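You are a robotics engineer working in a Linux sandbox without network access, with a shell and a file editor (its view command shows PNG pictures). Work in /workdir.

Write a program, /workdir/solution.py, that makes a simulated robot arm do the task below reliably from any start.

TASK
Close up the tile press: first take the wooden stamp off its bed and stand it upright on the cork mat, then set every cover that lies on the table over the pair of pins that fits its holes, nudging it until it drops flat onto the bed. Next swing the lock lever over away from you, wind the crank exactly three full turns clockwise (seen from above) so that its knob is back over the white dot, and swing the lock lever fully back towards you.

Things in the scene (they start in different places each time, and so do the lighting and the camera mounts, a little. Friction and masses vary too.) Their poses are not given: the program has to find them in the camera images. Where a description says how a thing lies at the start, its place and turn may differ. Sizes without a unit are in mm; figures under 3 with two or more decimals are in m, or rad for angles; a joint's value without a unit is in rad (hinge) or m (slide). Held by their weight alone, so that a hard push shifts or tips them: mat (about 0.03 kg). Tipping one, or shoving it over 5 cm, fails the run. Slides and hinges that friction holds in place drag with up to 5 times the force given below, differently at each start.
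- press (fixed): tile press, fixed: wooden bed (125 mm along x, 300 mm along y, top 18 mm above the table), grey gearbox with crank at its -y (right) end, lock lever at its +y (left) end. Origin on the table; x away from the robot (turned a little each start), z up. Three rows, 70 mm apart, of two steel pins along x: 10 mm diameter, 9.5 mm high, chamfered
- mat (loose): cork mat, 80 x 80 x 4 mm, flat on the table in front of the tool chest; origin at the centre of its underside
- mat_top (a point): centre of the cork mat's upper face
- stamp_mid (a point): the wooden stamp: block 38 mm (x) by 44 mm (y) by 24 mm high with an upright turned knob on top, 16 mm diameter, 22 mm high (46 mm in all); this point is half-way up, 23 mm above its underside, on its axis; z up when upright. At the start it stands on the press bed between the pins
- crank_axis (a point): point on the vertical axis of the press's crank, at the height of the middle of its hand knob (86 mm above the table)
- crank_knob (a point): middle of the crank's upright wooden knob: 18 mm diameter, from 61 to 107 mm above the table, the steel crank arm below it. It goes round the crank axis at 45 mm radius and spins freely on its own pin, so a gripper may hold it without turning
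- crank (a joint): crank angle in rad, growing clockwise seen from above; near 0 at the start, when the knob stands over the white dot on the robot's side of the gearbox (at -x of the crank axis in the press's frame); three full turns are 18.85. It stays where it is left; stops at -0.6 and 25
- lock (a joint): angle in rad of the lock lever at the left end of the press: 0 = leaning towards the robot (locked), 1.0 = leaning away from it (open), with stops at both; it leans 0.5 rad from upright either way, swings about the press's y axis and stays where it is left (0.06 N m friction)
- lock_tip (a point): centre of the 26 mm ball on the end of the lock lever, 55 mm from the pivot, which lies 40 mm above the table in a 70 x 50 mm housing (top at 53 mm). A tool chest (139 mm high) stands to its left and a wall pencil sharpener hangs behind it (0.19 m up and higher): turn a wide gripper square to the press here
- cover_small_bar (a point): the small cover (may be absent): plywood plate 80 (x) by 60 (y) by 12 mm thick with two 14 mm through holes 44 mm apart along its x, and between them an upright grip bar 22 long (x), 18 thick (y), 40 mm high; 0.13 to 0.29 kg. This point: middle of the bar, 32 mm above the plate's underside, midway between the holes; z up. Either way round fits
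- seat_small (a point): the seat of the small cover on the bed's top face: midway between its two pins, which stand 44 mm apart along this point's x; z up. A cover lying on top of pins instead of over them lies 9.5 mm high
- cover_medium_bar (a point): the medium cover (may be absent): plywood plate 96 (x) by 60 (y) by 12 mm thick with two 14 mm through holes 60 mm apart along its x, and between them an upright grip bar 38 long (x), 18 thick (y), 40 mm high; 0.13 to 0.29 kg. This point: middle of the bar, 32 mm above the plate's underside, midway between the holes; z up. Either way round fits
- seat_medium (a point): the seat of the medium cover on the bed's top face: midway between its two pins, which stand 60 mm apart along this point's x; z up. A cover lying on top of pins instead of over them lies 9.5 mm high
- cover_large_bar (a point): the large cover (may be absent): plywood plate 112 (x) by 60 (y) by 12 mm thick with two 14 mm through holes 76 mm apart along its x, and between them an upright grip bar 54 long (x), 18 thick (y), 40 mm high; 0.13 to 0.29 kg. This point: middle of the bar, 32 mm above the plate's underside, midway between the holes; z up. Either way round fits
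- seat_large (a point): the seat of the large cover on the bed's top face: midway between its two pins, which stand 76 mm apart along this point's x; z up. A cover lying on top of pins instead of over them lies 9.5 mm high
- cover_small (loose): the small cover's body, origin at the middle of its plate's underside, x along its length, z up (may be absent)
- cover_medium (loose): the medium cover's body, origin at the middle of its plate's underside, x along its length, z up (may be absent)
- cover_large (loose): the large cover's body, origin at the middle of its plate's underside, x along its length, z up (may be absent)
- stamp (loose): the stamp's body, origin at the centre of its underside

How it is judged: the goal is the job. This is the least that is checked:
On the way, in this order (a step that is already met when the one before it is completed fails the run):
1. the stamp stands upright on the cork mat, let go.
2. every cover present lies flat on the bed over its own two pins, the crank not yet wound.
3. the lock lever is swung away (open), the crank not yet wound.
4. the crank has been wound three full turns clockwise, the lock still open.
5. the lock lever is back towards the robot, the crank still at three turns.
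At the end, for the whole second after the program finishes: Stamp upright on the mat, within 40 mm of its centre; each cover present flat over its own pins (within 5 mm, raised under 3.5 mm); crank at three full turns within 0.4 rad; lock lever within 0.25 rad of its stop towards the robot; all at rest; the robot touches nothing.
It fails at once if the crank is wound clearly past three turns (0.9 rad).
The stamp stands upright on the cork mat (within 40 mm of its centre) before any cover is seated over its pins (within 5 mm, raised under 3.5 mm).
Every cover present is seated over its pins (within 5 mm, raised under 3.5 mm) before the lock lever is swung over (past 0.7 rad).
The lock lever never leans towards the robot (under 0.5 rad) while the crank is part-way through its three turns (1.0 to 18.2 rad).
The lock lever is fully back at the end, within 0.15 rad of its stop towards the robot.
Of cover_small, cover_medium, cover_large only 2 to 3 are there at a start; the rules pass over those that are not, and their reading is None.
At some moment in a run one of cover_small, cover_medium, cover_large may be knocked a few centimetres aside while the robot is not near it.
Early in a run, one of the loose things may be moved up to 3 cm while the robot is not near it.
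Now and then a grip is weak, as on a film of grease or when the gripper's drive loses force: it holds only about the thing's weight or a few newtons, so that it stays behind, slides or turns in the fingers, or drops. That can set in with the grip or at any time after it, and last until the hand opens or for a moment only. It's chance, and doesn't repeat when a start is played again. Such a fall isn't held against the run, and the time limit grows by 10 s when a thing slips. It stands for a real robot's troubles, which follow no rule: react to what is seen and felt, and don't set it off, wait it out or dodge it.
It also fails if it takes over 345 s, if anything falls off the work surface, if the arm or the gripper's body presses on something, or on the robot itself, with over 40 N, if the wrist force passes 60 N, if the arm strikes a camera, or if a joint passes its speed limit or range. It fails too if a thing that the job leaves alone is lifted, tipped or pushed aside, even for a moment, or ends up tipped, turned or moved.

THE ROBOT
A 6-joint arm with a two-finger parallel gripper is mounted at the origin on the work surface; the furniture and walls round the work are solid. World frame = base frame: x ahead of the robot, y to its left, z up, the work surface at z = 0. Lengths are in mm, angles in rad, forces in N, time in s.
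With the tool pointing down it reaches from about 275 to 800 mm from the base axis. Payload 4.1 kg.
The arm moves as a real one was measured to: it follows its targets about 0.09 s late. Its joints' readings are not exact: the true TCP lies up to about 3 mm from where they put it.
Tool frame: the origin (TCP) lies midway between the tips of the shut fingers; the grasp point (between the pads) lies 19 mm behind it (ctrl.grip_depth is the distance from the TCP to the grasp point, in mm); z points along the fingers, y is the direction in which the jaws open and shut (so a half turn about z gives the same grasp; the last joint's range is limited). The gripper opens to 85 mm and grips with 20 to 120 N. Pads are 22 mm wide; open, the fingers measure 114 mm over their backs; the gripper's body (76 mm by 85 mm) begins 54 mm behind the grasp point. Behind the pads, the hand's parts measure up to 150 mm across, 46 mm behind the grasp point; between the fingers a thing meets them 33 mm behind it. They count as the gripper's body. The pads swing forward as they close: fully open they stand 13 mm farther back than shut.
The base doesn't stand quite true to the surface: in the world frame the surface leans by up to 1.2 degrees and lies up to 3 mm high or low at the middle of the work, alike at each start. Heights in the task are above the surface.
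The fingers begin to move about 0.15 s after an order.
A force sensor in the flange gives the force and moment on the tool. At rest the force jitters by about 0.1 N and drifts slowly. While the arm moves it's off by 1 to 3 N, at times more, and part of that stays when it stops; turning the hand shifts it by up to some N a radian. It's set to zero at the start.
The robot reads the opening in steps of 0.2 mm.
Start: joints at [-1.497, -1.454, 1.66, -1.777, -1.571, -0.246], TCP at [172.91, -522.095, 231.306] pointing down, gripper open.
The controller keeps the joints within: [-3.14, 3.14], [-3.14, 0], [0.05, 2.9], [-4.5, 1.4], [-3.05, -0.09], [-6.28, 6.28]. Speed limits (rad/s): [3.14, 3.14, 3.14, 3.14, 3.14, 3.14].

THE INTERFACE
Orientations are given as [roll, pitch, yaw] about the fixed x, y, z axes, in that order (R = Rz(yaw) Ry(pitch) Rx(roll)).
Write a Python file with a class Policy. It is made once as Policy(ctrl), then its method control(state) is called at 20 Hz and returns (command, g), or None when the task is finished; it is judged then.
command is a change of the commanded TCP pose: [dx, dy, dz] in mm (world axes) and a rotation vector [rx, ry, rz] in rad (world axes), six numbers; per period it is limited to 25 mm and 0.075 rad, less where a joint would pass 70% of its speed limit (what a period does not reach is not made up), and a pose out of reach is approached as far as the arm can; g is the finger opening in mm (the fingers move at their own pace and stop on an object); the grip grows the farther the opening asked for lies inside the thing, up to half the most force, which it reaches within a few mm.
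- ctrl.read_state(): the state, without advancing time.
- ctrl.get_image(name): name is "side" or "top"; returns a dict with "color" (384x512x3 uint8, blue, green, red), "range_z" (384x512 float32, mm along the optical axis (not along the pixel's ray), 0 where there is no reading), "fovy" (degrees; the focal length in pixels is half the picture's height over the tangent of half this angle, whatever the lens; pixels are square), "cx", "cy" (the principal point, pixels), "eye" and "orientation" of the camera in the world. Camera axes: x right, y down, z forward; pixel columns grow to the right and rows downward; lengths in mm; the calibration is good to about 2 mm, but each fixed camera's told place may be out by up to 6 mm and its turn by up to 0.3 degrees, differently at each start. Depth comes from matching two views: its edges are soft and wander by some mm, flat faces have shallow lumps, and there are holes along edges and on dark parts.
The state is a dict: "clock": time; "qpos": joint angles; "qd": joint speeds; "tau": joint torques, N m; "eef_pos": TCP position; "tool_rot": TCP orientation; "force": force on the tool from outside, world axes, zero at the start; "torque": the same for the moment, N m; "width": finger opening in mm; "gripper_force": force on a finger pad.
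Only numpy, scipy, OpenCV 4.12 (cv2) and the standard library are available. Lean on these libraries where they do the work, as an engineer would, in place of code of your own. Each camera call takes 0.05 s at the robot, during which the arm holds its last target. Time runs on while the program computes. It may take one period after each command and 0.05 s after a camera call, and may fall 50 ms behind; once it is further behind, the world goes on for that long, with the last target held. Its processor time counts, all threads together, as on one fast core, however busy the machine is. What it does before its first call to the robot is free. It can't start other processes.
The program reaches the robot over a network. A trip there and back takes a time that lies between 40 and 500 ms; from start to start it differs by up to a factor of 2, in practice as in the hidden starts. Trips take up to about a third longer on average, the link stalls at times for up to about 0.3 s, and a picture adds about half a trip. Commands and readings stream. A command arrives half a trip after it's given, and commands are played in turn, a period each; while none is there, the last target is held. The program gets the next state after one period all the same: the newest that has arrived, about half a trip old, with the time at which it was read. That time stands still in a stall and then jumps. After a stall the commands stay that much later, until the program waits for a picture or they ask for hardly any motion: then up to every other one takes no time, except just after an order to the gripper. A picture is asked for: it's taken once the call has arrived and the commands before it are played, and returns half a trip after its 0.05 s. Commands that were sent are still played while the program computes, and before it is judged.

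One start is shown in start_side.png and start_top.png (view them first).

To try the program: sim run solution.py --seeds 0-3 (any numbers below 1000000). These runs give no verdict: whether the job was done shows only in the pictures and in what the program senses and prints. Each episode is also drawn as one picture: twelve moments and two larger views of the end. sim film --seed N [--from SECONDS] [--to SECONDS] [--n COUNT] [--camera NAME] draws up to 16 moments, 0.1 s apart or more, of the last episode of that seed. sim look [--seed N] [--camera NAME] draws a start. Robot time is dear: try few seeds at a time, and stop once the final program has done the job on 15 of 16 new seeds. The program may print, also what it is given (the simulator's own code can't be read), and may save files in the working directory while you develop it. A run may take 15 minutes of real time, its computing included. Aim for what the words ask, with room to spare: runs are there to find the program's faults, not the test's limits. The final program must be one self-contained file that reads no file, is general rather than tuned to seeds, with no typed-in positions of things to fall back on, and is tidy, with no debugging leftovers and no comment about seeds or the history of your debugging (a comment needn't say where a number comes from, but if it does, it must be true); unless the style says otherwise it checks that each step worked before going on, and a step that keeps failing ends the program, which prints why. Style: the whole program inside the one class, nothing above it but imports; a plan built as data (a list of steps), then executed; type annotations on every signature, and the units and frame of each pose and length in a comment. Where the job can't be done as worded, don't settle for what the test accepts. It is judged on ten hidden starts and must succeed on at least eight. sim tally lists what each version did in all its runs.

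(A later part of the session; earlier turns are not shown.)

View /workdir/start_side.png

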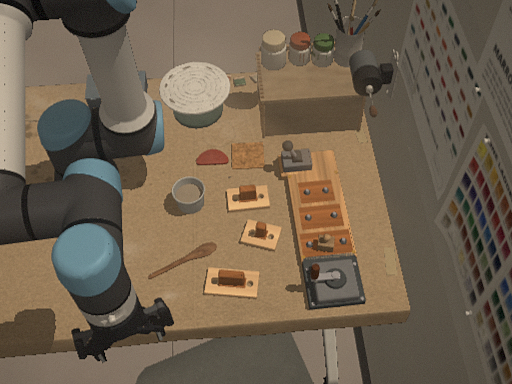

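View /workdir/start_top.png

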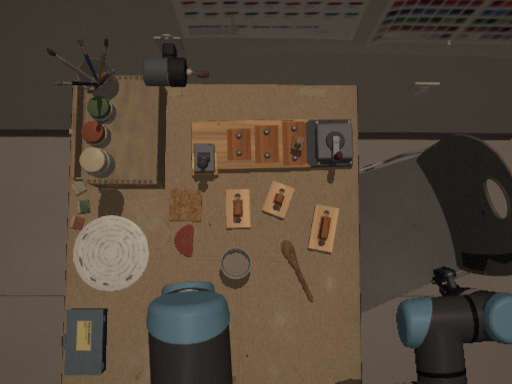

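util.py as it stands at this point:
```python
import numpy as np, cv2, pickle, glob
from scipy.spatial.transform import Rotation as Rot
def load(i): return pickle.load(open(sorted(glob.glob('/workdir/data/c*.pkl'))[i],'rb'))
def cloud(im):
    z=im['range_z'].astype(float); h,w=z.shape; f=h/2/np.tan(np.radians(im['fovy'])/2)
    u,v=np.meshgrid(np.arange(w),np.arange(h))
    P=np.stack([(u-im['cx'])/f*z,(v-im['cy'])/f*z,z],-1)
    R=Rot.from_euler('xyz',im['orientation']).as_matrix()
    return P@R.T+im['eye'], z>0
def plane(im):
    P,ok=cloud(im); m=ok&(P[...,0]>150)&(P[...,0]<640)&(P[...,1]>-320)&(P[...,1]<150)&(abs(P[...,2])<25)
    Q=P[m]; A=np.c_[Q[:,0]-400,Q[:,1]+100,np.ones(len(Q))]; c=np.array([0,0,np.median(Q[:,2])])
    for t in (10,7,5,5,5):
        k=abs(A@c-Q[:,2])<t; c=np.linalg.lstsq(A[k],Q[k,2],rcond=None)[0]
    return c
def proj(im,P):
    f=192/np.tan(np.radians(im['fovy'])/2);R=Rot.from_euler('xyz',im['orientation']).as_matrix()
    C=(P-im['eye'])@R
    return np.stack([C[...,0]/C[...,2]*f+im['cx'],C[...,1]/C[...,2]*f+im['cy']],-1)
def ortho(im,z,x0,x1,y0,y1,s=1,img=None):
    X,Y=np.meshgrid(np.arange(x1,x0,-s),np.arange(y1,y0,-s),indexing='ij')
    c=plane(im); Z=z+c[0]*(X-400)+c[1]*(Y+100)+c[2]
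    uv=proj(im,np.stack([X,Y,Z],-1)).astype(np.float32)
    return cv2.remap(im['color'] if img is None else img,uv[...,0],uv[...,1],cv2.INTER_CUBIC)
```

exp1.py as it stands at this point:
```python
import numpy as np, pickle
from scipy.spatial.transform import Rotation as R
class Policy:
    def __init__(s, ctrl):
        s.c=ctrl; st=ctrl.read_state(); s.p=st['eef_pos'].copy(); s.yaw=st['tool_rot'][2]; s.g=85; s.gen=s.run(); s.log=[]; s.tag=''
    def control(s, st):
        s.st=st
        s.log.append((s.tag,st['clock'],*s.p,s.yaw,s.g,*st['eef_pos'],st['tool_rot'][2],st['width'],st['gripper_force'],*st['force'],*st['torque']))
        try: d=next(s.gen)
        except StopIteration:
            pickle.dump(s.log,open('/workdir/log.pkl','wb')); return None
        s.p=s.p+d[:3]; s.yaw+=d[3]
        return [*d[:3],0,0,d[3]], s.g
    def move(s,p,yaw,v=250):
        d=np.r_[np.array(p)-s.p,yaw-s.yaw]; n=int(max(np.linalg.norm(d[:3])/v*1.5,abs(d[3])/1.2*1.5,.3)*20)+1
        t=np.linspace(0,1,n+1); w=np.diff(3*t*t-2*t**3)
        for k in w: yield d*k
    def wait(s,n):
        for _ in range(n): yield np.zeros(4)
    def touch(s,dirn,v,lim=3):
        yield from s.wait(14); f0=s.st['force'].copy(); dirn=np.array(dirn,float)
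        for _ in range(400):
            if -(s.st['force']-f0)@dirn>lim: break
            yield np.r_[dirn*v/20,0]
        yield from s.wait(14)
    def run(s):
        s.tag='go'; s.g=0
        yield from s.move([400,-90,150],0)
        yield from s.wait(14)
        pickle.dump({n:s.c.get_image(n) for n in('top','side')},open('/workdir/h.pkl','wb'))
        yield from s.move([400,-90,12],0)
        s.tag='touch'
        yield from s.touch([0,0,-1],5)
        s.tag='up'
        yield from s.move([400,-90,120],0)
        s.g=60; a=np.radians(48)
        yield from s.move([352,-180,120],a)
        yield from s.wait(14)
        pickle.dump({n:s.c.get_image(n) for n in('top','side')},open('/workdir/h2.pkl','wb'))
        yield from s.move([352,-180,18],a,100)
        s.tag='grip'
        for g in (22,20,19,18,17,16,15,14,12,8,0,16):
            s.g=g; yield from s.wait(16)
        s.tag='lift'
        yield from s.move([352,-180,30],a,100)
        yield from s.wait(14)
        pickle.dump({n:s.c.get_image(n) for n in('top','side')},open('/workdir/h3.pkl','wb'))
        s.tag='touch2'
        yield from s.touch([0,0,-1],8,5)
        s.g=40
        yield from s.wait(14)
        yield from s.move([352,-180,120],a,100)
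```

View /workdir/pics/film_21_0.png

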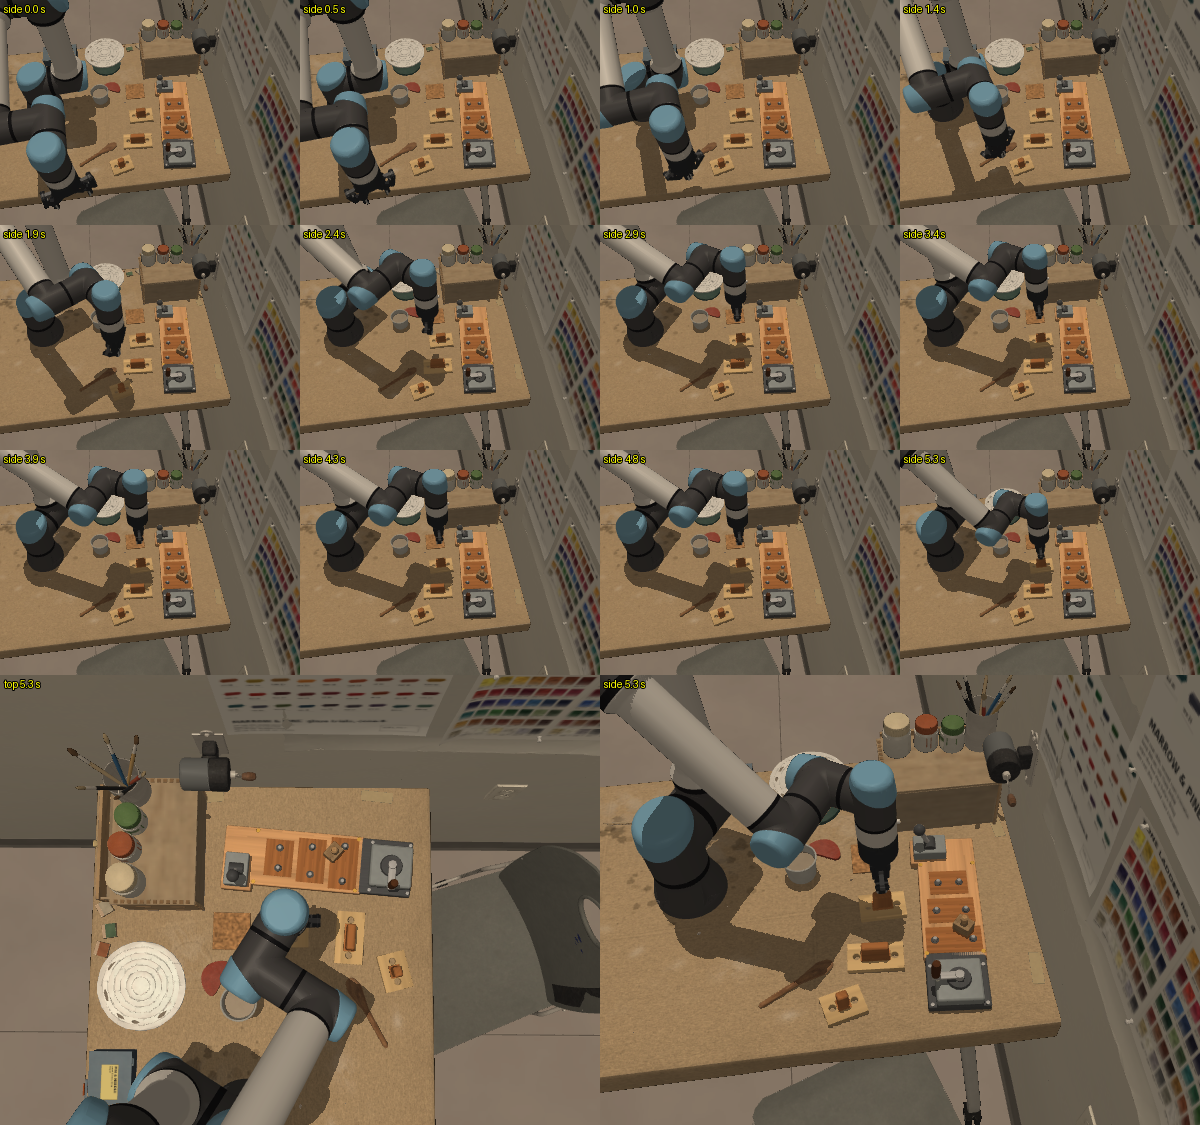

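```bash
cd /workdir; cat > v3.py <<'E'
from util import *
from scipy import ndimage as N
d=load(1); print(d['top0']['eye'])
for n in('top0','side0'):
  P,ok=cloud(d[n]); m=ok&(P[...,2]>40)&(P[...,0]>250)&(P[...,0]<620)&(P[...,1]>-380)&(P[...,1]<120)
  l,k=N.label(m)
  for j in range(1,k+1):
    if (l==j).sum()>10: print(n,P[l==j].mean(0).round(),(l==j).sum())
T=[]
for i in range(8,20):
    T.append(ortho(load(i)['top0'],18,230,660,-400,160,1.1))
cv2.imwrite('a.png',np.vstack([np.hstack(T[k:k+4]) for k in (0,4,8)]))
E
python3 v3.py
```

View /workdir/a.png

```text
[ 316.48523644 -118.64412795 1388.09356954]
top0 [528. 102. 123.] 1493
top0 [ 554. -183.   50.] 98
top0 [ 524. -294.   50.] 786
top0 [518.  22.  58.] 405
top0 [402. -97.  46.] 68
top0 [ 374. -219.   49.] 135
top0 [ 309. -316.   45.] 37
top0 [282. 119.  86.] 15
top0 [265.  28.  43.] 60
side0 [524.  98. 101.] 2803
side0 [506.  25.  53.] 466
side0 [259.  39.  43.] 41
side0 [256.   2.  45.] 41
side0 [ 394. -101.   46.] 88
side0 [ 548. -178.   46.] 69
side0 [ 370. -216.   46.] 132
side0 [ 504. -303.   53.] 620
side0 [ 546. -338.   41.] 15
side0 [ 300. -312.   44.] 45
```

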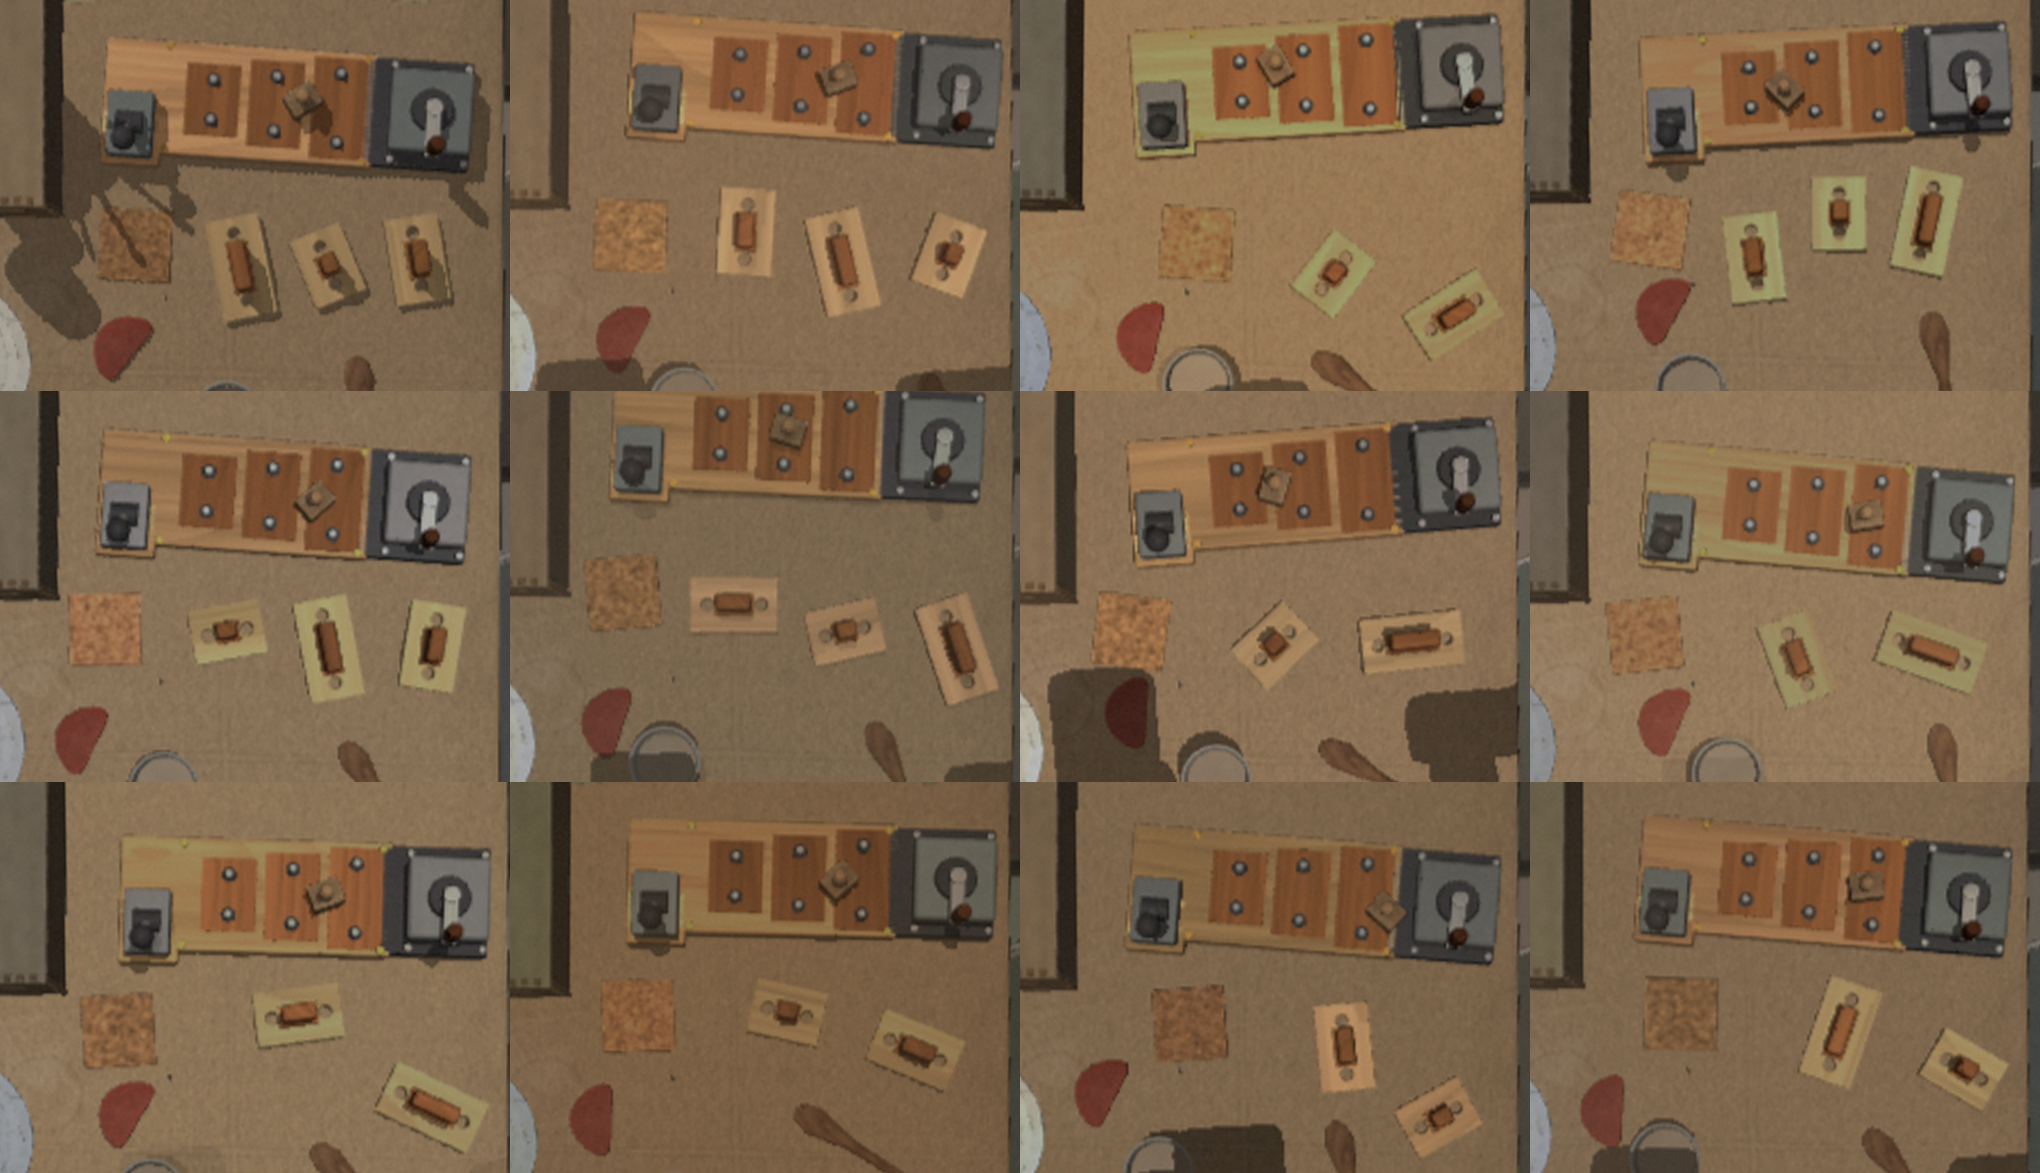

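```bash
cd /workdir; sed -i 's/400,-90/410,-305/g; s/352,-180/372,-217/g; s/radians(48)/radians(-2)/' exp1.py
sim run exp1.py --seeds 0; cat > plog.py <<'E'
import pickle
L=pickle.load(open('log.pkl','rb'))
for i,l in enumerate(L):
    nxt=L[min(i+26,len(L)-1)][0]
    if (l[0].startswith('touch') and nxt!=l[0]) or i%8==7: print(l[0],' '.join('%.2f'%x for x in l[1:]))
E
python3 plog.py
```

```text
seed 0: stopped at 27.53 s: the force at the wrist passed 60 N (27.53 s)
  peaks (forces smoothed over 0.04 s; joint_speed as a share of its limit): {'wrist_N': 61.09, 'joint_speed': 0.22}
seed 0 drawn, picture: /workdir/pics/film_22_0.png
1 run
Traceback (most recent call last):
  File "/workdir/plog.py", line 2, in <module>
    L=pickle.load(open('log.pkl','rb'))
                  ~~~~^^^^^^^^^^^^^^^^
FileNotFoundError: [Errno 2] No such file or directory: 'log.pkl'
```

```bash
cd /workdir; python3 - <<'E'
s=open('exp1.py').read()
s=s.replace("        try: d=next","        print(s.log[-1][0],' '.join('%.2f'%x for x in s.log[-1][1:]),file=s.f,flush=True)\n        try: d=next").replace("s.tag=''","s.tag='-'; s.f=open('/workdir/log.txt','w')")
s=s.replace("yield from s.touch([0,0,-1],8,5)","yield from s.move([372,-217,21],a,30); yield from s.touch([0,0,-1],3,3)")
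open('exp1.py','w').write(s)
E
sim run exp1.py --seeds 0; awk '{a[NR]=$0;t[NR]=$1} END{for(i=1;i<=NR;i++) if((t[i]~/touch/ && t[i+45]!=t[i])||i%8==0) print a[i]}' log.txt
```

```text
seed 0: ran (31.72 s)
  peaks (forces smoothed over 0.04 s; joint_speed as a share of its limit): {'wrist_N': 47.6, 'joint_speed': 0.22}
seed 0 drawn, picture: /workdir/pics/film_23_0.png
1 run
go 0.24 192.14 -504.47 224.70 -1.15 0.00 173.57 -521.51 231.08 -1.25 85.34 0.00 -0.80 -0.40 -0.21 -0.04 0.07 0.01
go 0.65 247.92 -453.40 205.57 -0.86 0.00 202.25 -495.31 221.23 -1.10 30.94 0.00 -1.63 0.72 0.45 -0.01 0.06 0.00
go 1.05 317.92 -389.30 181.57 -0.49 0.00 263.06 -439.74 200.43 -0.78 0.00 0.00 -3.07 -0.21 -0.36 -0.02 0.11 0.02
go 1.43 379.39 -333.02 160.49 -0.16 0.00 328.80 -379.56 177.91 -0.43 0.00 0.00 -4.39 -0.86 -1.10 -0.01 0.14 0.02
go 1.84 409.56 -305.40 150.15 -0.00 0.00 386.67 -326.44 158.02 -0.12 0.00 0.00 -5.95 -1.86 -0.51 -0.04 0.18 0.07
go 2.23 410.00 -305.00 150.00 -0.00 0.00 409.79 -305.16 150.06 -0.00 0.00 0.00 -6.65 -2.09 -0.44 -0.06 0.21 0.06
go 3.41 410.00 -305.00 148.62 -0.00 0.00 410.02 -305.02 150.01 -0.00 0.00 0.00 -6.89 -2.56 -0.60 -0.09 0.23 0.07
go 3.83 410.00 -305.00 74.92 -0.00 0.00 410.22 -305.26 138.46 0.00 0.00 0.00 -5.71 -2.81 1.01 -0.10 0.21 0.05
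go 4.22 410.00 -305.00 12.00 -0.00 0.00 410.11 -305.13 54.34 0.00 0.00 0.00 -5.33 -3.48 0.18 -0.09 0.19 0.05
touch 4.62 410.00 -305.00 12.00 -0.00 0.00 409.91 -304.91 11.93 -0.00 0.00 0.00 -6.43 -2.83 0.09 -0.08 0.22 0.06
touch 5.03 410.00 -305.00 11.50 -0.00 0.00 410.00 -305.01 12.00 -0.00 0.00 0.00 -6.51 -2.55 0.04 -0.10 0.21 0.06
touch 5.42 410.00 -305.00 9.50 -0.00 0.00 410.00 -305.01 11.07 -0.00 0.00 0.00 -6.29 -2.71 -0.00 -0.08 0.21 0.06
touch 5.82 410.00 -305.00 7.50 -0.00 0.00 409.99 -304.99 9.09 -0.00 0.00 0.00 -5.97 -2.40 -0.08 -0.08 0.22 0.04
touch 6.20 410.00 -305.00 5.50 -0.00 0.00 410.01 -305.01 7.27 0.00 0.00 0.00 -5.78 -2.36 -0.20 -0.08 0.19 0.05
touch 6.47 410.00 -305.00 4.25 -0.00 0.00 410.01 -305.00 5.90 0.00 0.00 0.00 -6.02 -1.98 0.15 -0.08 0.20 0.04
touch 6.53 410.00 -305.00 4.00 -0.00 0.00 410.01 -305.02 5.65 -0.00 0.00 0.00 -6.06 -2.53 -0.33 -0.09 0.21 0.05
touch 6.58 410.00 -305.00 3.75 -0.00 0.00 410.02 -305.01 5.37 -0.00 0.00 0.00 -5.90 -2.33 0.04 -0.08 0.20 0.05
touch 6.63 410.00 -305.00 3.50 -0.00 0.00 410.01 -305.02 5.11 -0.00 0.00 0.00 -6.14 -2.19 0.04 -0.08 0.21 0.04
touch 6.67 410.00 -305.00 3.25 -0.00 0.00 410.02 -305.00 4.90 0.00 0.00 0.00 -6.11 -2.17 0.14 -0.07 0.22 0.05
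touch 6.71 410.00 -305.00 3.00 -0.00 0.00 410.02 -305.01 4.74 0.00 0.00 0.00 -6.08 -2.05 -0.24 -0.06 0.20 0.05
touch 6.78 410.00 -305.00 2.75 -0.00 0.00 410.03 -305.01 4.42 0.00 0.00 0.00 -6.17 -2.32 -0.13 -0.07 0.22 0.07
touch 6.83 410.00 -305.00 2.50 -0.00 0.00 410.00 -305.00 4.15 -0.00 0.00 0.00 -6.06 -2.06 -0.10 -0.08 0.22 0.05
touch 6.88 410.00 -305.00 2.25 -0.00 0.00 410.01 -305.02 3.92 -0.00 0.00 0.00 -6.38 -2.14 -0.23 -0.06 0.22 0.06
touch 6.93 410.00 -305.00 2.00 -0.00 0.00 410.04 -305.01 3.63 0.00 0.00 0.00 -6.21 -1.94 0.13 -0.07 0.22 0.06
touch 6.97 410.00 -305.00 1.75 -0.00 0.00 410.00 -305.01 3.39 -0.00 0.00 0.00 -6.38 -1.96 -0.00 -0.06 0.21 0.05
touch 7.03 410.00 -305.00 1.50 -0.00 0.00 410.02 -305.02 3.11 -0.00 0.00 0.00 -6.20 -2.62 -0.34 -0.07 0.22 0.04
touch 7.08 410.00 -305.00 1.25 -0.00 0.00 410.00 -305.02 2.89 -0.00 0.00 0.00 -6.39 -2.15 -0.13 -0.07 0.22 0.06
touch 7.12 410.00 -305.00 1.00 -0.00 0.00 410.00 -305.01 2.65 0.00 0.00 0.00 -6.63 -2.24 0.04 -0.06 0.22 0.05
touch 7.17 410.00 -305.00 0.75 -0.00 0.00 410.02 -305.00 2.44 -0.00 0.00 0.00 -6.38 -1.93 0.24 -0.07 0.23 0.05
touch 7.22 410.00 -305.00 0.50 -0.00 0.00 410.00 -304.99 2.14 -0.00 0.00 0.00 -6.31 -1.93 -0.06 -0.06 0.19 0.05
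touch 7.28 410.00 -305.00 0.25 -0.00 0.00 410.00 -305.02 1.91 -0.00 0.00 0.00 -5.99 -1.96 -0.43 -0.06 0.21 0.04
touch 7.33 410.00 -305.00 -0.00 -0.00 0.00 410.00 -305.01 1.64 -0.00 0.00 0.00 -5.89 -2.21 -0.18 -0.08 0.21 0.05
touch 7.38 410.00 -305.00 -0.25 -0.00 0.00 410.00 -305.00 1.39 -0.00 0.00 0.00 -5.69 -2.29 -0.26 -0.07 0.21 0.05
touch 7.40 410.00 -305.00 -0.50 -0.00 0.00 410.02 -305.01 1.29 0.00 0.00 0.00 -6.05 -2.48 -0.05 -0.08 0.21 0.06
touch 7.42 410.00 -305.00 -0.75 -0.00 0.00 410.01 -305.01 1.16 -0.00 0.00 0.00 -6.22 -2.36 -0.57 -0.09 0.22 0.05
touch 7.49 410.00 -305.00 -1.00 -0.00 0.00 410.00 -305.00 0.81 -0.00 0.00 0.00 -5.88 -2.40 -0.20 -0.08 0.19 0.05
touch 7.58 410.00 -305.00 -1.25 -0.00 0.00 410.00 -305.01 0.40 -0.00 0.00 0.00 -5.66 -2.17 -0.30 -0.07 0.19 0.02
touch 7.61 410.00 -305.00 -1.50 -0.00 0.00 410.01 -305.01 0.25 0.00 0.00 0.00 -5.64 -2.19 -0.31 -0.06 0.19 0.04
touch 7.66 410.00 -305.00 -1.75 -0.00 0.00 410.01 -305.01 -0.01 0.00 0.00 0.00 -5.53 -2.02 -0.32 -0.09 0.19 0.05
touch 7.72 410.00 -305.00 -2.00 -0.00 0.00 410.01 -305.00 -0.30 0.00 0.00 0.00 -5.28 -1.99 -0.37 -0.08 0.20 0.05
touch 7.77 410.00 -305.00 -2.25 -0.00 0.00 410.00 -305.01 -0.56 -0.00 0.00 0.00 -5.37 -2.07 -0.41 -0.07 0.17 0.05
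touch 7.82 410.00 -305.00 -2.50 -0.00 0.00 410.01 -305.02 -0.79 -0.00 0.00 0.00 -5.43 -1.88 -0.33 -0.09 0.18 0.04
touch 7.88 410.00 -305.00 -2.75 -0.00 0.00 410.01 -305.00 -1.14 -0.00 0.00 0.00 -5.51 -2.44 -0.00 -0.09 0.19 0.05
touch 7.93 410.00 -305.00 -3.00 -0.00 0.00 410.03 -305.01 -1.38 0.00 0.00 0.00 -5.16 -1.95 -0.39 -0.06 0.18 0.06
touch 7.98 410.00 -305.00 -3.25 -0.00 0.00 410.01 -305.01 -1.61 -0.00 0.00 3.50 -7.60 -0.12 6.66 0.57 0.82 0.05
touch 8.03 410.00 -305.00 -3.25 -0.00 0.00 410.03 -305.09 -1.65 -0.00 0.00 6.97 -10.42 2.51 13.83 1.32 1.53 0.04
touch 8.07 410.00 -305.00 -3.25 -0.00 0.00 410.04 -305.09 -1.69 0.00 0.00 9.03 -11.88 4.31 18.07 1.75 1.96 0.02
touch 8.11 410.00 -305.00 -3.25 -0.00 0.00 410.06 -305.09 -1.74 0.00 0.00 11.59 -13.51 6.22 23.04 2.28 2.50 0.03
touch 8.18 410.00 -305.00 -3.25 -0.00 0.00 410.07 -305.14 -1.82 0.00 0.00 16.19 -17.17 9.58 32.45 3.25 3.45 0.03
touch 8.22 410.00 -305.00 -3.25 -0.00 0.00 410.09 -305.16 -1.85 0.00 0.00 18.73 -19.21 11.48 37.77 3.75 4.01 0.02
touch 8.28 410.00 -305.00 -3.25 -0.00 0.00 410.10 -305.19 -1.89 0.00 0.00 21.12 -21.00 13.57 42.27 4.29 4.53 0.02
touch 8.32 410.00 -305.00 -3.25 -0.00 0.00 410.10 -305.17 -1.89 0.00 0.00 21.14 -21.46 13.27 42.52 4.32 4.58 0.02
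touch 8.35 410.00 -305.00 -3.25 -0.00 0.00 410.11 -305.18 -1.89 0.00 0.00 21.03 -21.55 13.46 42.64 4.31 4.59 0.03
touch 8.43 410.00 -305.00 -3.25 -0.00 0.00 410.10 -305.18 -1.90 0.00 0.00 20.84 -21.23 13.38 41.80 4.28 4.56 0.03
touch 8.48 410.00 -305.00 -3.25 -0.00 0.00 410.11 -305.19 -1.88 0.00 0.00 20.80 -21.27 13.42 41.88 4.27 4.56 0.04
touch 8.53 410.00 -305.00 -3.25 -0.00 0.00 410.09 -305.19 -1.90 0.00 0.00 20.78 -21.54 13.37 41.85 4.28 4.56 0.03
touch 8.55 410.00 -305.00 -3.25 -0.00 0.00 410.12 -305.18 -1.87 0.00 0.00 20.78 -21.53 13.43 41.70 4.28 4.57 0.03
touch 8.62 410.00 -305.00 -3.25 -0.00 0.00 410.12 -305.19 -1.87 0.00 0.00 20.77 -21.24 13.29 41.78 4.28 4.55 0.04
touch 8.68 410.00 -305.00 -3.25 -0.00 0.00 410.10 -305.18 -1.89 0.00 0.00 20.77 -21.43 13.35 41.67 4.27 4.55 0.02
up 9.03 410.00 -305.00 52.22 -0.00 0.00 409.99 -304.93 -0.79 0.00 0.00 0.00 -6.21 -2.86 -1.28 -0.09 0.21 0.06
up 9.43 410.00 -305.00 120.00 -0.00 0.00 410.13 -305.16 73.54 -0.00 0.00 0.00 -6.53 -2.60 0.53 -0.10 0.25 0.04
up 9.83 381.85 -239.81 120.00 -0.03 60.00 407.71 -299.81 120.04 -0.00 0.51 0.00 -5.12 -3.85 0.21 -0.26 0.14 0.04
up 10.21 372.00 -217.00 120.00 -0.03 60.00 377.97 -230.65 120.09 -0.03 55.59 0.00 -7.28 -1.43 -0.63 0.03 0.29 0.05
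up 10.62 372.00 -217.00 120.00 -0.03 60.00 372.01 -217.00 120.02 -0.03 60.01 0.00 -6.12 -2.29 0.07 -0.05 0.21 0.03
up 11.76 372.00 -217.00 110.02 -0.03 60.00 372.03 -217.02 119.80 -0.03 60.01 0.00 -6.08 -2.42 0.38 -0.08 0.20 0.06
up 12.16 372.00 -217.00 76.38 -0.03 60.00 372.06 -217.04 105.15 -0.03 60.01 0.00 -5.90 -2.06 -0.15 -0.06 0.20 0.05
up 12.57 372.00 -217.00 38.80 -0.03 60.00 372.03 -217.03 68.52 -0.03 60.01 0.00 -5.91 -1.36 -0.02 -0.06 0.20 0.04
up 12.96 372.00 -217.00 18.31 -0.03 60.00 371.98 -216.99 33.40 -0.03 60.01 0.00 -5.65 -2.93 0.38 -0.10 0.18 0.05
grip 13.35 372.00 -217.00 18.00 -0.03 22.00 371.95 -216.95 18.07 -0.03 60.01 0.00 -6.54 -2.95 0.06 -0.12 0.23 0.06
grip 13.76 372.00 -217.00 18.00 -0.03 22.00 372.03 -217.07 18.04 -0.03 21.93 0.27 -6.70 -3.37 -0.05 -0.25 0.24 0.04
grip 14.16 372.00 -217.00 18.00 -0.03 20.00 372.01 -217.07 18.04 -0.03 21.93 0.26 -6.51 -3.46 0.07 -0.22 0.21 0.06
grip 14.55 372.00 -217.00 18.00 -0.03 20.00 372.03 -217.09 18.06 -0.03 20.06 0.36 -6.89 -3.57 0.47 -0.27 0.23 0.06
grip 14.95 372.00 -217.00 18.00 -0.03 19.00 372.04 -217.11 18.08 -0.03 20.06 0.36 -6.86 -3.61 0.18 -0.26 0.23 0.05
grip 15.34 372.00 -217.00 18.00 -0.03 19.00 372.04 -217.09 18.07 -0.03 19.04 0.34 -6.91 -3.65 0.42 -0.28 0.23 0.05
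grip 15.76 372.00 -217.00 18.00 -0.03 18.00 372.03 -217.09 18.06 -0.04 19.04 0.34 -6.52 -3.65 0.65 -0.27 0.23 0.05
grip 16.16 372.00 -217.00 18.00 -0.03 18.00 372.07 -217.10 18.11 -0.03 18.19 5.33 -6.84 -2.83 1.83 -0.01 0.28 0.04
grip 16.55 372.00 -217.00 18.00 -0.03 17.00 372.07 -217.08 18.09 -0.03 18.19 5.33 -7.07 -2.77 2.03 -0.02 0.30 0.03
grip 16.94 372.00 -217.00 18.00 -0.03 17.00 372.14 -217.10 18.19 -0.03 17.68 29.66 -7.64 -2.14 4.61 0.27 0.42 0.01
grip 17.36 372.00 -217.00 18.00 -0.03 16.00 372.13 -217.08 18.18 -0.03 17.68 29.66 -7.49 -2.26 4.58 0.27 0.42 0.03
grip 17.76 372.00 -217.00 18.00 -0.03 16.00 372.15 -217.12 18.23 -0.03 17.17 58.15 -7.89 -1.98 6.26 0.39 0.53 0.06
grip 18.15 372.00 -217.00 18.00 -0.03 15.00 372.18 -217.13 18.26 -0.03 17.17 58.15 -7.61 -2.04 6.20 0.39 0.53 0.05
grip 18.57 372.00 -217.00 18.00 -0.03 15.00 372.16 -217.13 18.24 -0.03 17.17 58.16 -7.87 -1.90 6.20 0.39 0.54 0.05
grip 18.97 372.00 -217.00 18.00 -0.03 14.00 372.15 -217.12 18.23 -0.03 17.17 58.16 -8.12 -1.74 6.12 0.39 0.54 0.02
grip 19.36 372.00 -217.00 18.00 -0.03 14.00 372.16 -217.11 18.24 -0.03 17.17 58.16 -8.10 -1.99 5.78 0.39 0.52 0.04
grip 19.76 372.00 -217.00 18.00 -0.03 12.00 372.15 -217.14 18.24 -0.03 17.17 58.16 -7.70 -1.90 5.79 0.38 0.52 0.06
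grip 20.14 372.00 -217.00 18.00 -0.03 12.00 372.17 -217.12 18.25 -0.03 17.17 58.16 -7.96 -2.21 6.24 0.39 0.52 0.04
grip 20.56 372.00 -217.00 18.00 -0.03 8.00 372.16 -217.11 18.24 -0.03 17.17 58.16 -7.72 -2.01 6.19 0.40 0.53 0.04
grip 20.94 372.00 -217.00 18.00 -0.03 8.00 372.16 -217.13 18.24 -0.03 17.17 58.16 -7.68 -2.13 6.15 0.39 0.53 0.04
grip 21.35 372.00 -217.00 18.00 -0.03 0.00 372.18 -217.13 18.25 -0.03 17.17 58.16 -7.76 -2.11 5.99 0.39 0.53 0.03
grip 21.75 372.00 -217.00 18.00 -0.03 0.00 372.15 -217.13 18.25 -0.03 17.17 58.16 -7.82 -1.55 5.95 0.39 0.53 0.03
grip 22.15 372.00 -217.00 18.00 -0.03 16.00 372.16 -217.12 18.25 -0.03 17.17 58.16 -8.02 -1.75 6.03 0.41 0.55 0.03
grip 22.56 372.00 -217.00 18.00 -0.03 16.00 372.15 -217.13 18.24 -0.03 17.17 58.16 -7.63 -2.09 6.11 0.40 0.53 0.02
lift 22.96 372.00 -217.00 30.00 -0.03 16.00 371.97 -216.95 18.64 -0.03 17.17 58.07 -7.19 -2.61 -2.77 -0.07 0.24 0.04
lift 23.35 372.00 -217.00 30.00 -0.03 16.00 371.96 -216.95 29.92 -0.03 17.17 58.09 -6.21 -1.79 -2.29 -0.05 0.21 0.04
touch2 24.68 372.00 -217.00 29.06 -0.03 16.00 371.92 -216.91 29.88 -0.03 17.17 58.08 -5.94 -2.00 -2.16 -0.06 0.21 0.06
touch2 25.05 372.00 -217.00 21.00 -0.03 16.00 371.96 -216.94 27.20 -0.03 17.17 58.08 -5.93 -2.50 -2.10 -0.09 0.22 0.07
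touch2 25.48 372.00 -217.00 21.00 -0.03 16.00 371.91 -216.91 20.90 -0.03 17.17 58.08 -5.98 -2.17 -1.74 -0.06 0.20 0.05
touch2 25.78 372.00 -217.00 20.70 -0.03 16.00 371.92 -216.92 20.90 -0.03 17.17 58.08 -5.70 -2.08 -1.72 -0.07 0.21 0.06
touch2 26.27 372.00 -217.00 19.50 -0.03 16.00 371.92 -216.90 20.53 -0.03 17.17 58.08 -6.25 -2.60 -2.00 -0.09 0.22 0.04
touch2 26.68 372.00 -217.00 18.30 -0.03 16.00 371.93 -216.91 19.31 -0.03 17.17 58.08 -6.56 -2.59 -2.13 -0.09 0.23 0.04
touch2 26.92 372.00 -217.00 17.10 -0.03 16.00 371.92 -216.91 18.61 -0.03 17.17 58.08 -6.31 -2.98 -2.16 -0.10 0.22 0.05
touch2 27.48 372.00 -217.00 16.95 -0.03 16.00 372.39 -217.39 18.09 -0.03 17.17 61.80 -11.91 2.47 25.90 1.86 1.87 0.09
touch2 27.88 372.00 -217.00 16.95 -0.03 40.00 372.59 -217.55 18.05 -0.03 17.17 62.59 -13.03 3.59 31.45 2.25 2.24 0.08
touch2 27.93 372.00 -217.00 16.95 -0.03 40.00 372.57 -217.56 18.04 -0.03 17.17 62.59 -13.24 3.50 31.65 2.22 2.23 0.08
touch2 27.97 372.00 -217.00 16.95 -0.03 40.00 372.59 -217.56 18.05 -0.03 17.17 62.59 -13.23 3.45 31.18 2.25 2.22 0.09
touch2 28.01 372.00 -217.00 16.95 -0.03 40.00 372.57 -217.55 18.04 -0.03 17.17 62.59 -13.08 3.20 31.40 2.24 2.23 0.08
touch2 28.08 372.00 -217.00 16.95 -0.03 40.00 372.58 -217.56 18.06 -0.03 17.17 62.59 -12.70 3.60 31.28 2.23 2.23 0.09
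touch2 28.10 372.00 -217.00 16.95 -0.03 40.00 372.58 -217.57 18.06 -0.03 17.17 62.59 -12.92 3.55 31.50 2.24 2.21 0.08
touch2 28.13 372.00 -217.00 16.95 -0.03 40.00 372.59 -217.56 18.06 -0.03 17.17 62.59 -13.20 3.71 31.49 2.24 2.22 0.08
touch2 28.23 372.00 -217.00 16.95 -0.03 40.00 372.58 -217.51 17.99 -0.03 18.70 0.09 -4.80 -3.08 0.79 -0.21 0.02 0.05
touch2 28.27 372.00 -217.00 16.95 -0.03 40.00 372.28 -217.25 17.50 -0.03 23.12 0.00 -6.52 -2.01 -0.57 -0.05 0.25 0.06
touch2 28.33 372.00 -217.00 16.95 -0.03 40.00 372.05 -217.03 17.09 -0.03 32.98 0.00 -5.80 -2.12 0.14 -0.07 0.21 0.04
touch2 28.37 372.00 -217.00 16.95 -0.03 40.00 372.02 -217.03 17.04 -0.03 38.08 0.00 -6.07 -2.29 0.33 -0.07 0.20 0.05
touch2 28.41 372.00 -217.00 16.95 -0.03 40.00 372.03 -217.02 17.01 -0.03 39.95 0.00 -5.70 -2.30 0.28 -0.08 0.20 0.05
touch2 28.42 372.00 -217.00 16.95 -0.03 40.00 372.03 -217.02 16.99 -0.03 39.95 0.00 -6.09 -2.03 0.50 -0.07 0.21 0.04
touch2 28.42 372.00 -217.00 16.95 -0.03 40.00 372.03 -217.02 16.99 -0.03 39.95 0.00 -6.09 -2.03 0.50 -0.07 0.21 0.04
touch2 28.42 372.00 -217.00 17.26 -0.03 40.00 372.03 -217.02 16.99 -0.03 39.95 0.00 -6.09 -2.03 0.50 -0.07 0.21 0.04
touch2 28.42 372.00 -217.00 18.18 -0.03 40.00 372.03 -217.02 16.99 -0.03 39.95 0.00 -6.09 -2.03 0.50 -0.07 0.21 0.04
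touch2 28.68 372.00 -217.00 19.66 -0.03 40.00 372.00 -216.98 16.95 -0.03 39.95 0.00 -5.87 -2.26 0.06 -0.07 0.19 0.04
touch2 28.73 372.00 -217.00 21.65 -0.03 40.00 372.01 -217.01 16.97 -0.03 39.95 0.00 -5.66 -2.11 0.03 -0.08 0.19 0.05
touch2 28.78 372.00 -217.00 24.13 -0.03 40.00 372.01 -217.01 16.96 -0.03 39.95 0.00 -5.73 -2.23 0.19 -0.06 0.19 0.04
touch2 28.84 372.00 -217.00 27.04 -0.03 40.00 372.02 -217.01 16.97 -0.03 39.95 0.00 -5.58 -1.95 0.14 -0.07 0.20 0.06
touch2 28.89 372.00 -217.00 30.34 -0.03 40.00 372.01 -217.01 16.96 -0.03 39.95 0.00 -5.44 -2.35 0.25 -0.07 0.18 0.05
touch2 28.94 372.00 -217.00 34.00 -0.03 40.00 371.98 -216.99 17.00 -0.03 39.95 0.00 -5.50 -2.22 0.31 -0.06 0.19 0.03
touch2 28.97 372.00 -217.00 37.96 -0.03 40.00 371.97 -216.98 17.12 -0.03 39.95 0.00 -5.49 -2.21 0.07 -0.09 0.20 0.05
touch2 29.02 372.00 -217.00 42.20 -0.03 40.00 371.96 -216.95 17.64 -0.03 39.95 0.00 -5.49 -2.06 0.18 -0.08 0.21 0.04
touch2 29.08 372.00 -217.00 46.67 -0.03 40.00 371.94 -216.96 19.18 -0.03 39.95 0.00 -5.94 -2.45 -0.23 -0.08 0.21 0.04
touch2 29.12 372.00 -217.00 51.32 -0.03 40.00 371.95 -216.94 20.29 -0.03 39.95 0.00 -5.63 -2.66 -0.27 -0.10 0.22 0.05
touch2 29.18 372.00 -217.00 56.12 -0.03 40.00 371.96 -216.95 23.22 -0.03 39.95 0.00 -6.18 -2.63 -0.80 -0.07 0.20 0.05
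touch2 29.23 372.00 -217.00 61.02 -0.03 40.00 371.96 -216.97 25.93 -0.03 39.95 0.00 -5.99 -2.97 -1.26 -0.08 0.21 0.06
touch2 29.28 372.00 -217.00 65.98 -0.03 40.00 371.96 -216.96 29.07 -0.03 39.95 0.00 -6.32 -2.65 -1.30 -0.10 0.21 0.06
touch2 29.32 372.00 -217.00 70.97 -0.03 40.00 371.97 -216.96 31.95 -0.03 39.95 0.00 -5.76 -2.79 0.12 -0.08 0.20 0.05
touch2 29.36 372.00 -217.00 75.93 -0.03 40.00 371.98 -216.98 34.44 -0.03 39.95 0.00 -6.06 -2.63 -0.28 -0.08 0.20 0.06
touch2 29.41 372.00 -217.00 80.83 -0.03 40.00 371.98 -216.99 38.43 -0.03 39.95 0.00 -6.07 -2.88 -0.37 -0.10 0.17 0.04
touch2 29.48 372.00 -217.00 85.63 -0.03 40.00 372.00 -216.99 44.14 -0.03 39.95 0.00 -5.44 -2.24 -0.93 -0.10 0.20 0.03
touch2 29.53 372.00 -217.00 90.28 -0.03 40.00 372.00 -217.00 49.45 -0.03 39.95 0.00 -6.85 -1.01 -1.36 -0.05 0.24 0.05
touch2 29.58 372.00 -217.00 94.75 -0.03 40.00 372.01 -217.00 54.18 -0.03 39.95 0.00 -6.93 -1.77 -0.85 -0.08 0.22 0.06
touch2 29.63 372.00 -217.00 98.99 -0.03 40.00 372.02 -217.02 59.04 -0.03 39.95 0.00 -6.10 -2.39 -1.64 -0.10 0.20 0.04
touch2 29.68 372.00 -217.00 102.95 -0.03 40.00 372.02 -217.01 63.96 -0.03 39.95 0.00 -5.79 -1.96 -1.08 -0.07 0.19 0.05
touch2 29.72 372.00 -217.00 106.61 -0.03 40.00 372.02 -217.04 67.28 -0.03 39.95 0.00 -5.90 -2.10 -0.97 -0.08 0.20 0.05
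touch2 29.78 372.00 -217.00 109.91 -0.03 40.00 372.02 -217.03 73.89 -0.03 39.95 0.00 -6.70 -0.99 0.26 -0.04 0.23 0.06
touch2 29.82 372.00 -217.00 112.82 -0.03 40.00 372.02 -217.05 77.19 -0.03 39.95 0.00 -6.37 -1.15 -0.46 -0.08 0.21 0.04
touch2 29.87 372.00 -217.00 115.30 -0.03 40.00 372.05 -217.04 82.06 -0.03 39.95 0.00 -6.41 -2.22 -0.32 -0.08 0.22 0.07
touch2 29.92 372.00 -217.00 117.29 -0.03 40.00 372.05 -217.05 86.82 -0.03 39.95 0.00 -5.93 -1.78 -0.66 -0.08 0.22 0.04
touch2 29.97 372.00 -217.00 118.77 -0.03 40.00 372.05 -217.05 91.41 -0.03 39.95 0.00 -5.77 -1.72 -0.10 -0.08 0.23 0.04
touch2 30.03 372.00 -217.00 119.69 -0.03 40.00 372.06 -217.04 97.22 -0.03 39.95 0.00 -5.66 -2.94 -0.26 -0.09 0.19 0.04
touch2 30.08 372.00 -217.00 120.00 -0.03 40.00 372.05 -217.04 101.29 -0.03 39.95 0.00 -5.56 -2.66 -0.17 -0.07 0.18 0.03
```

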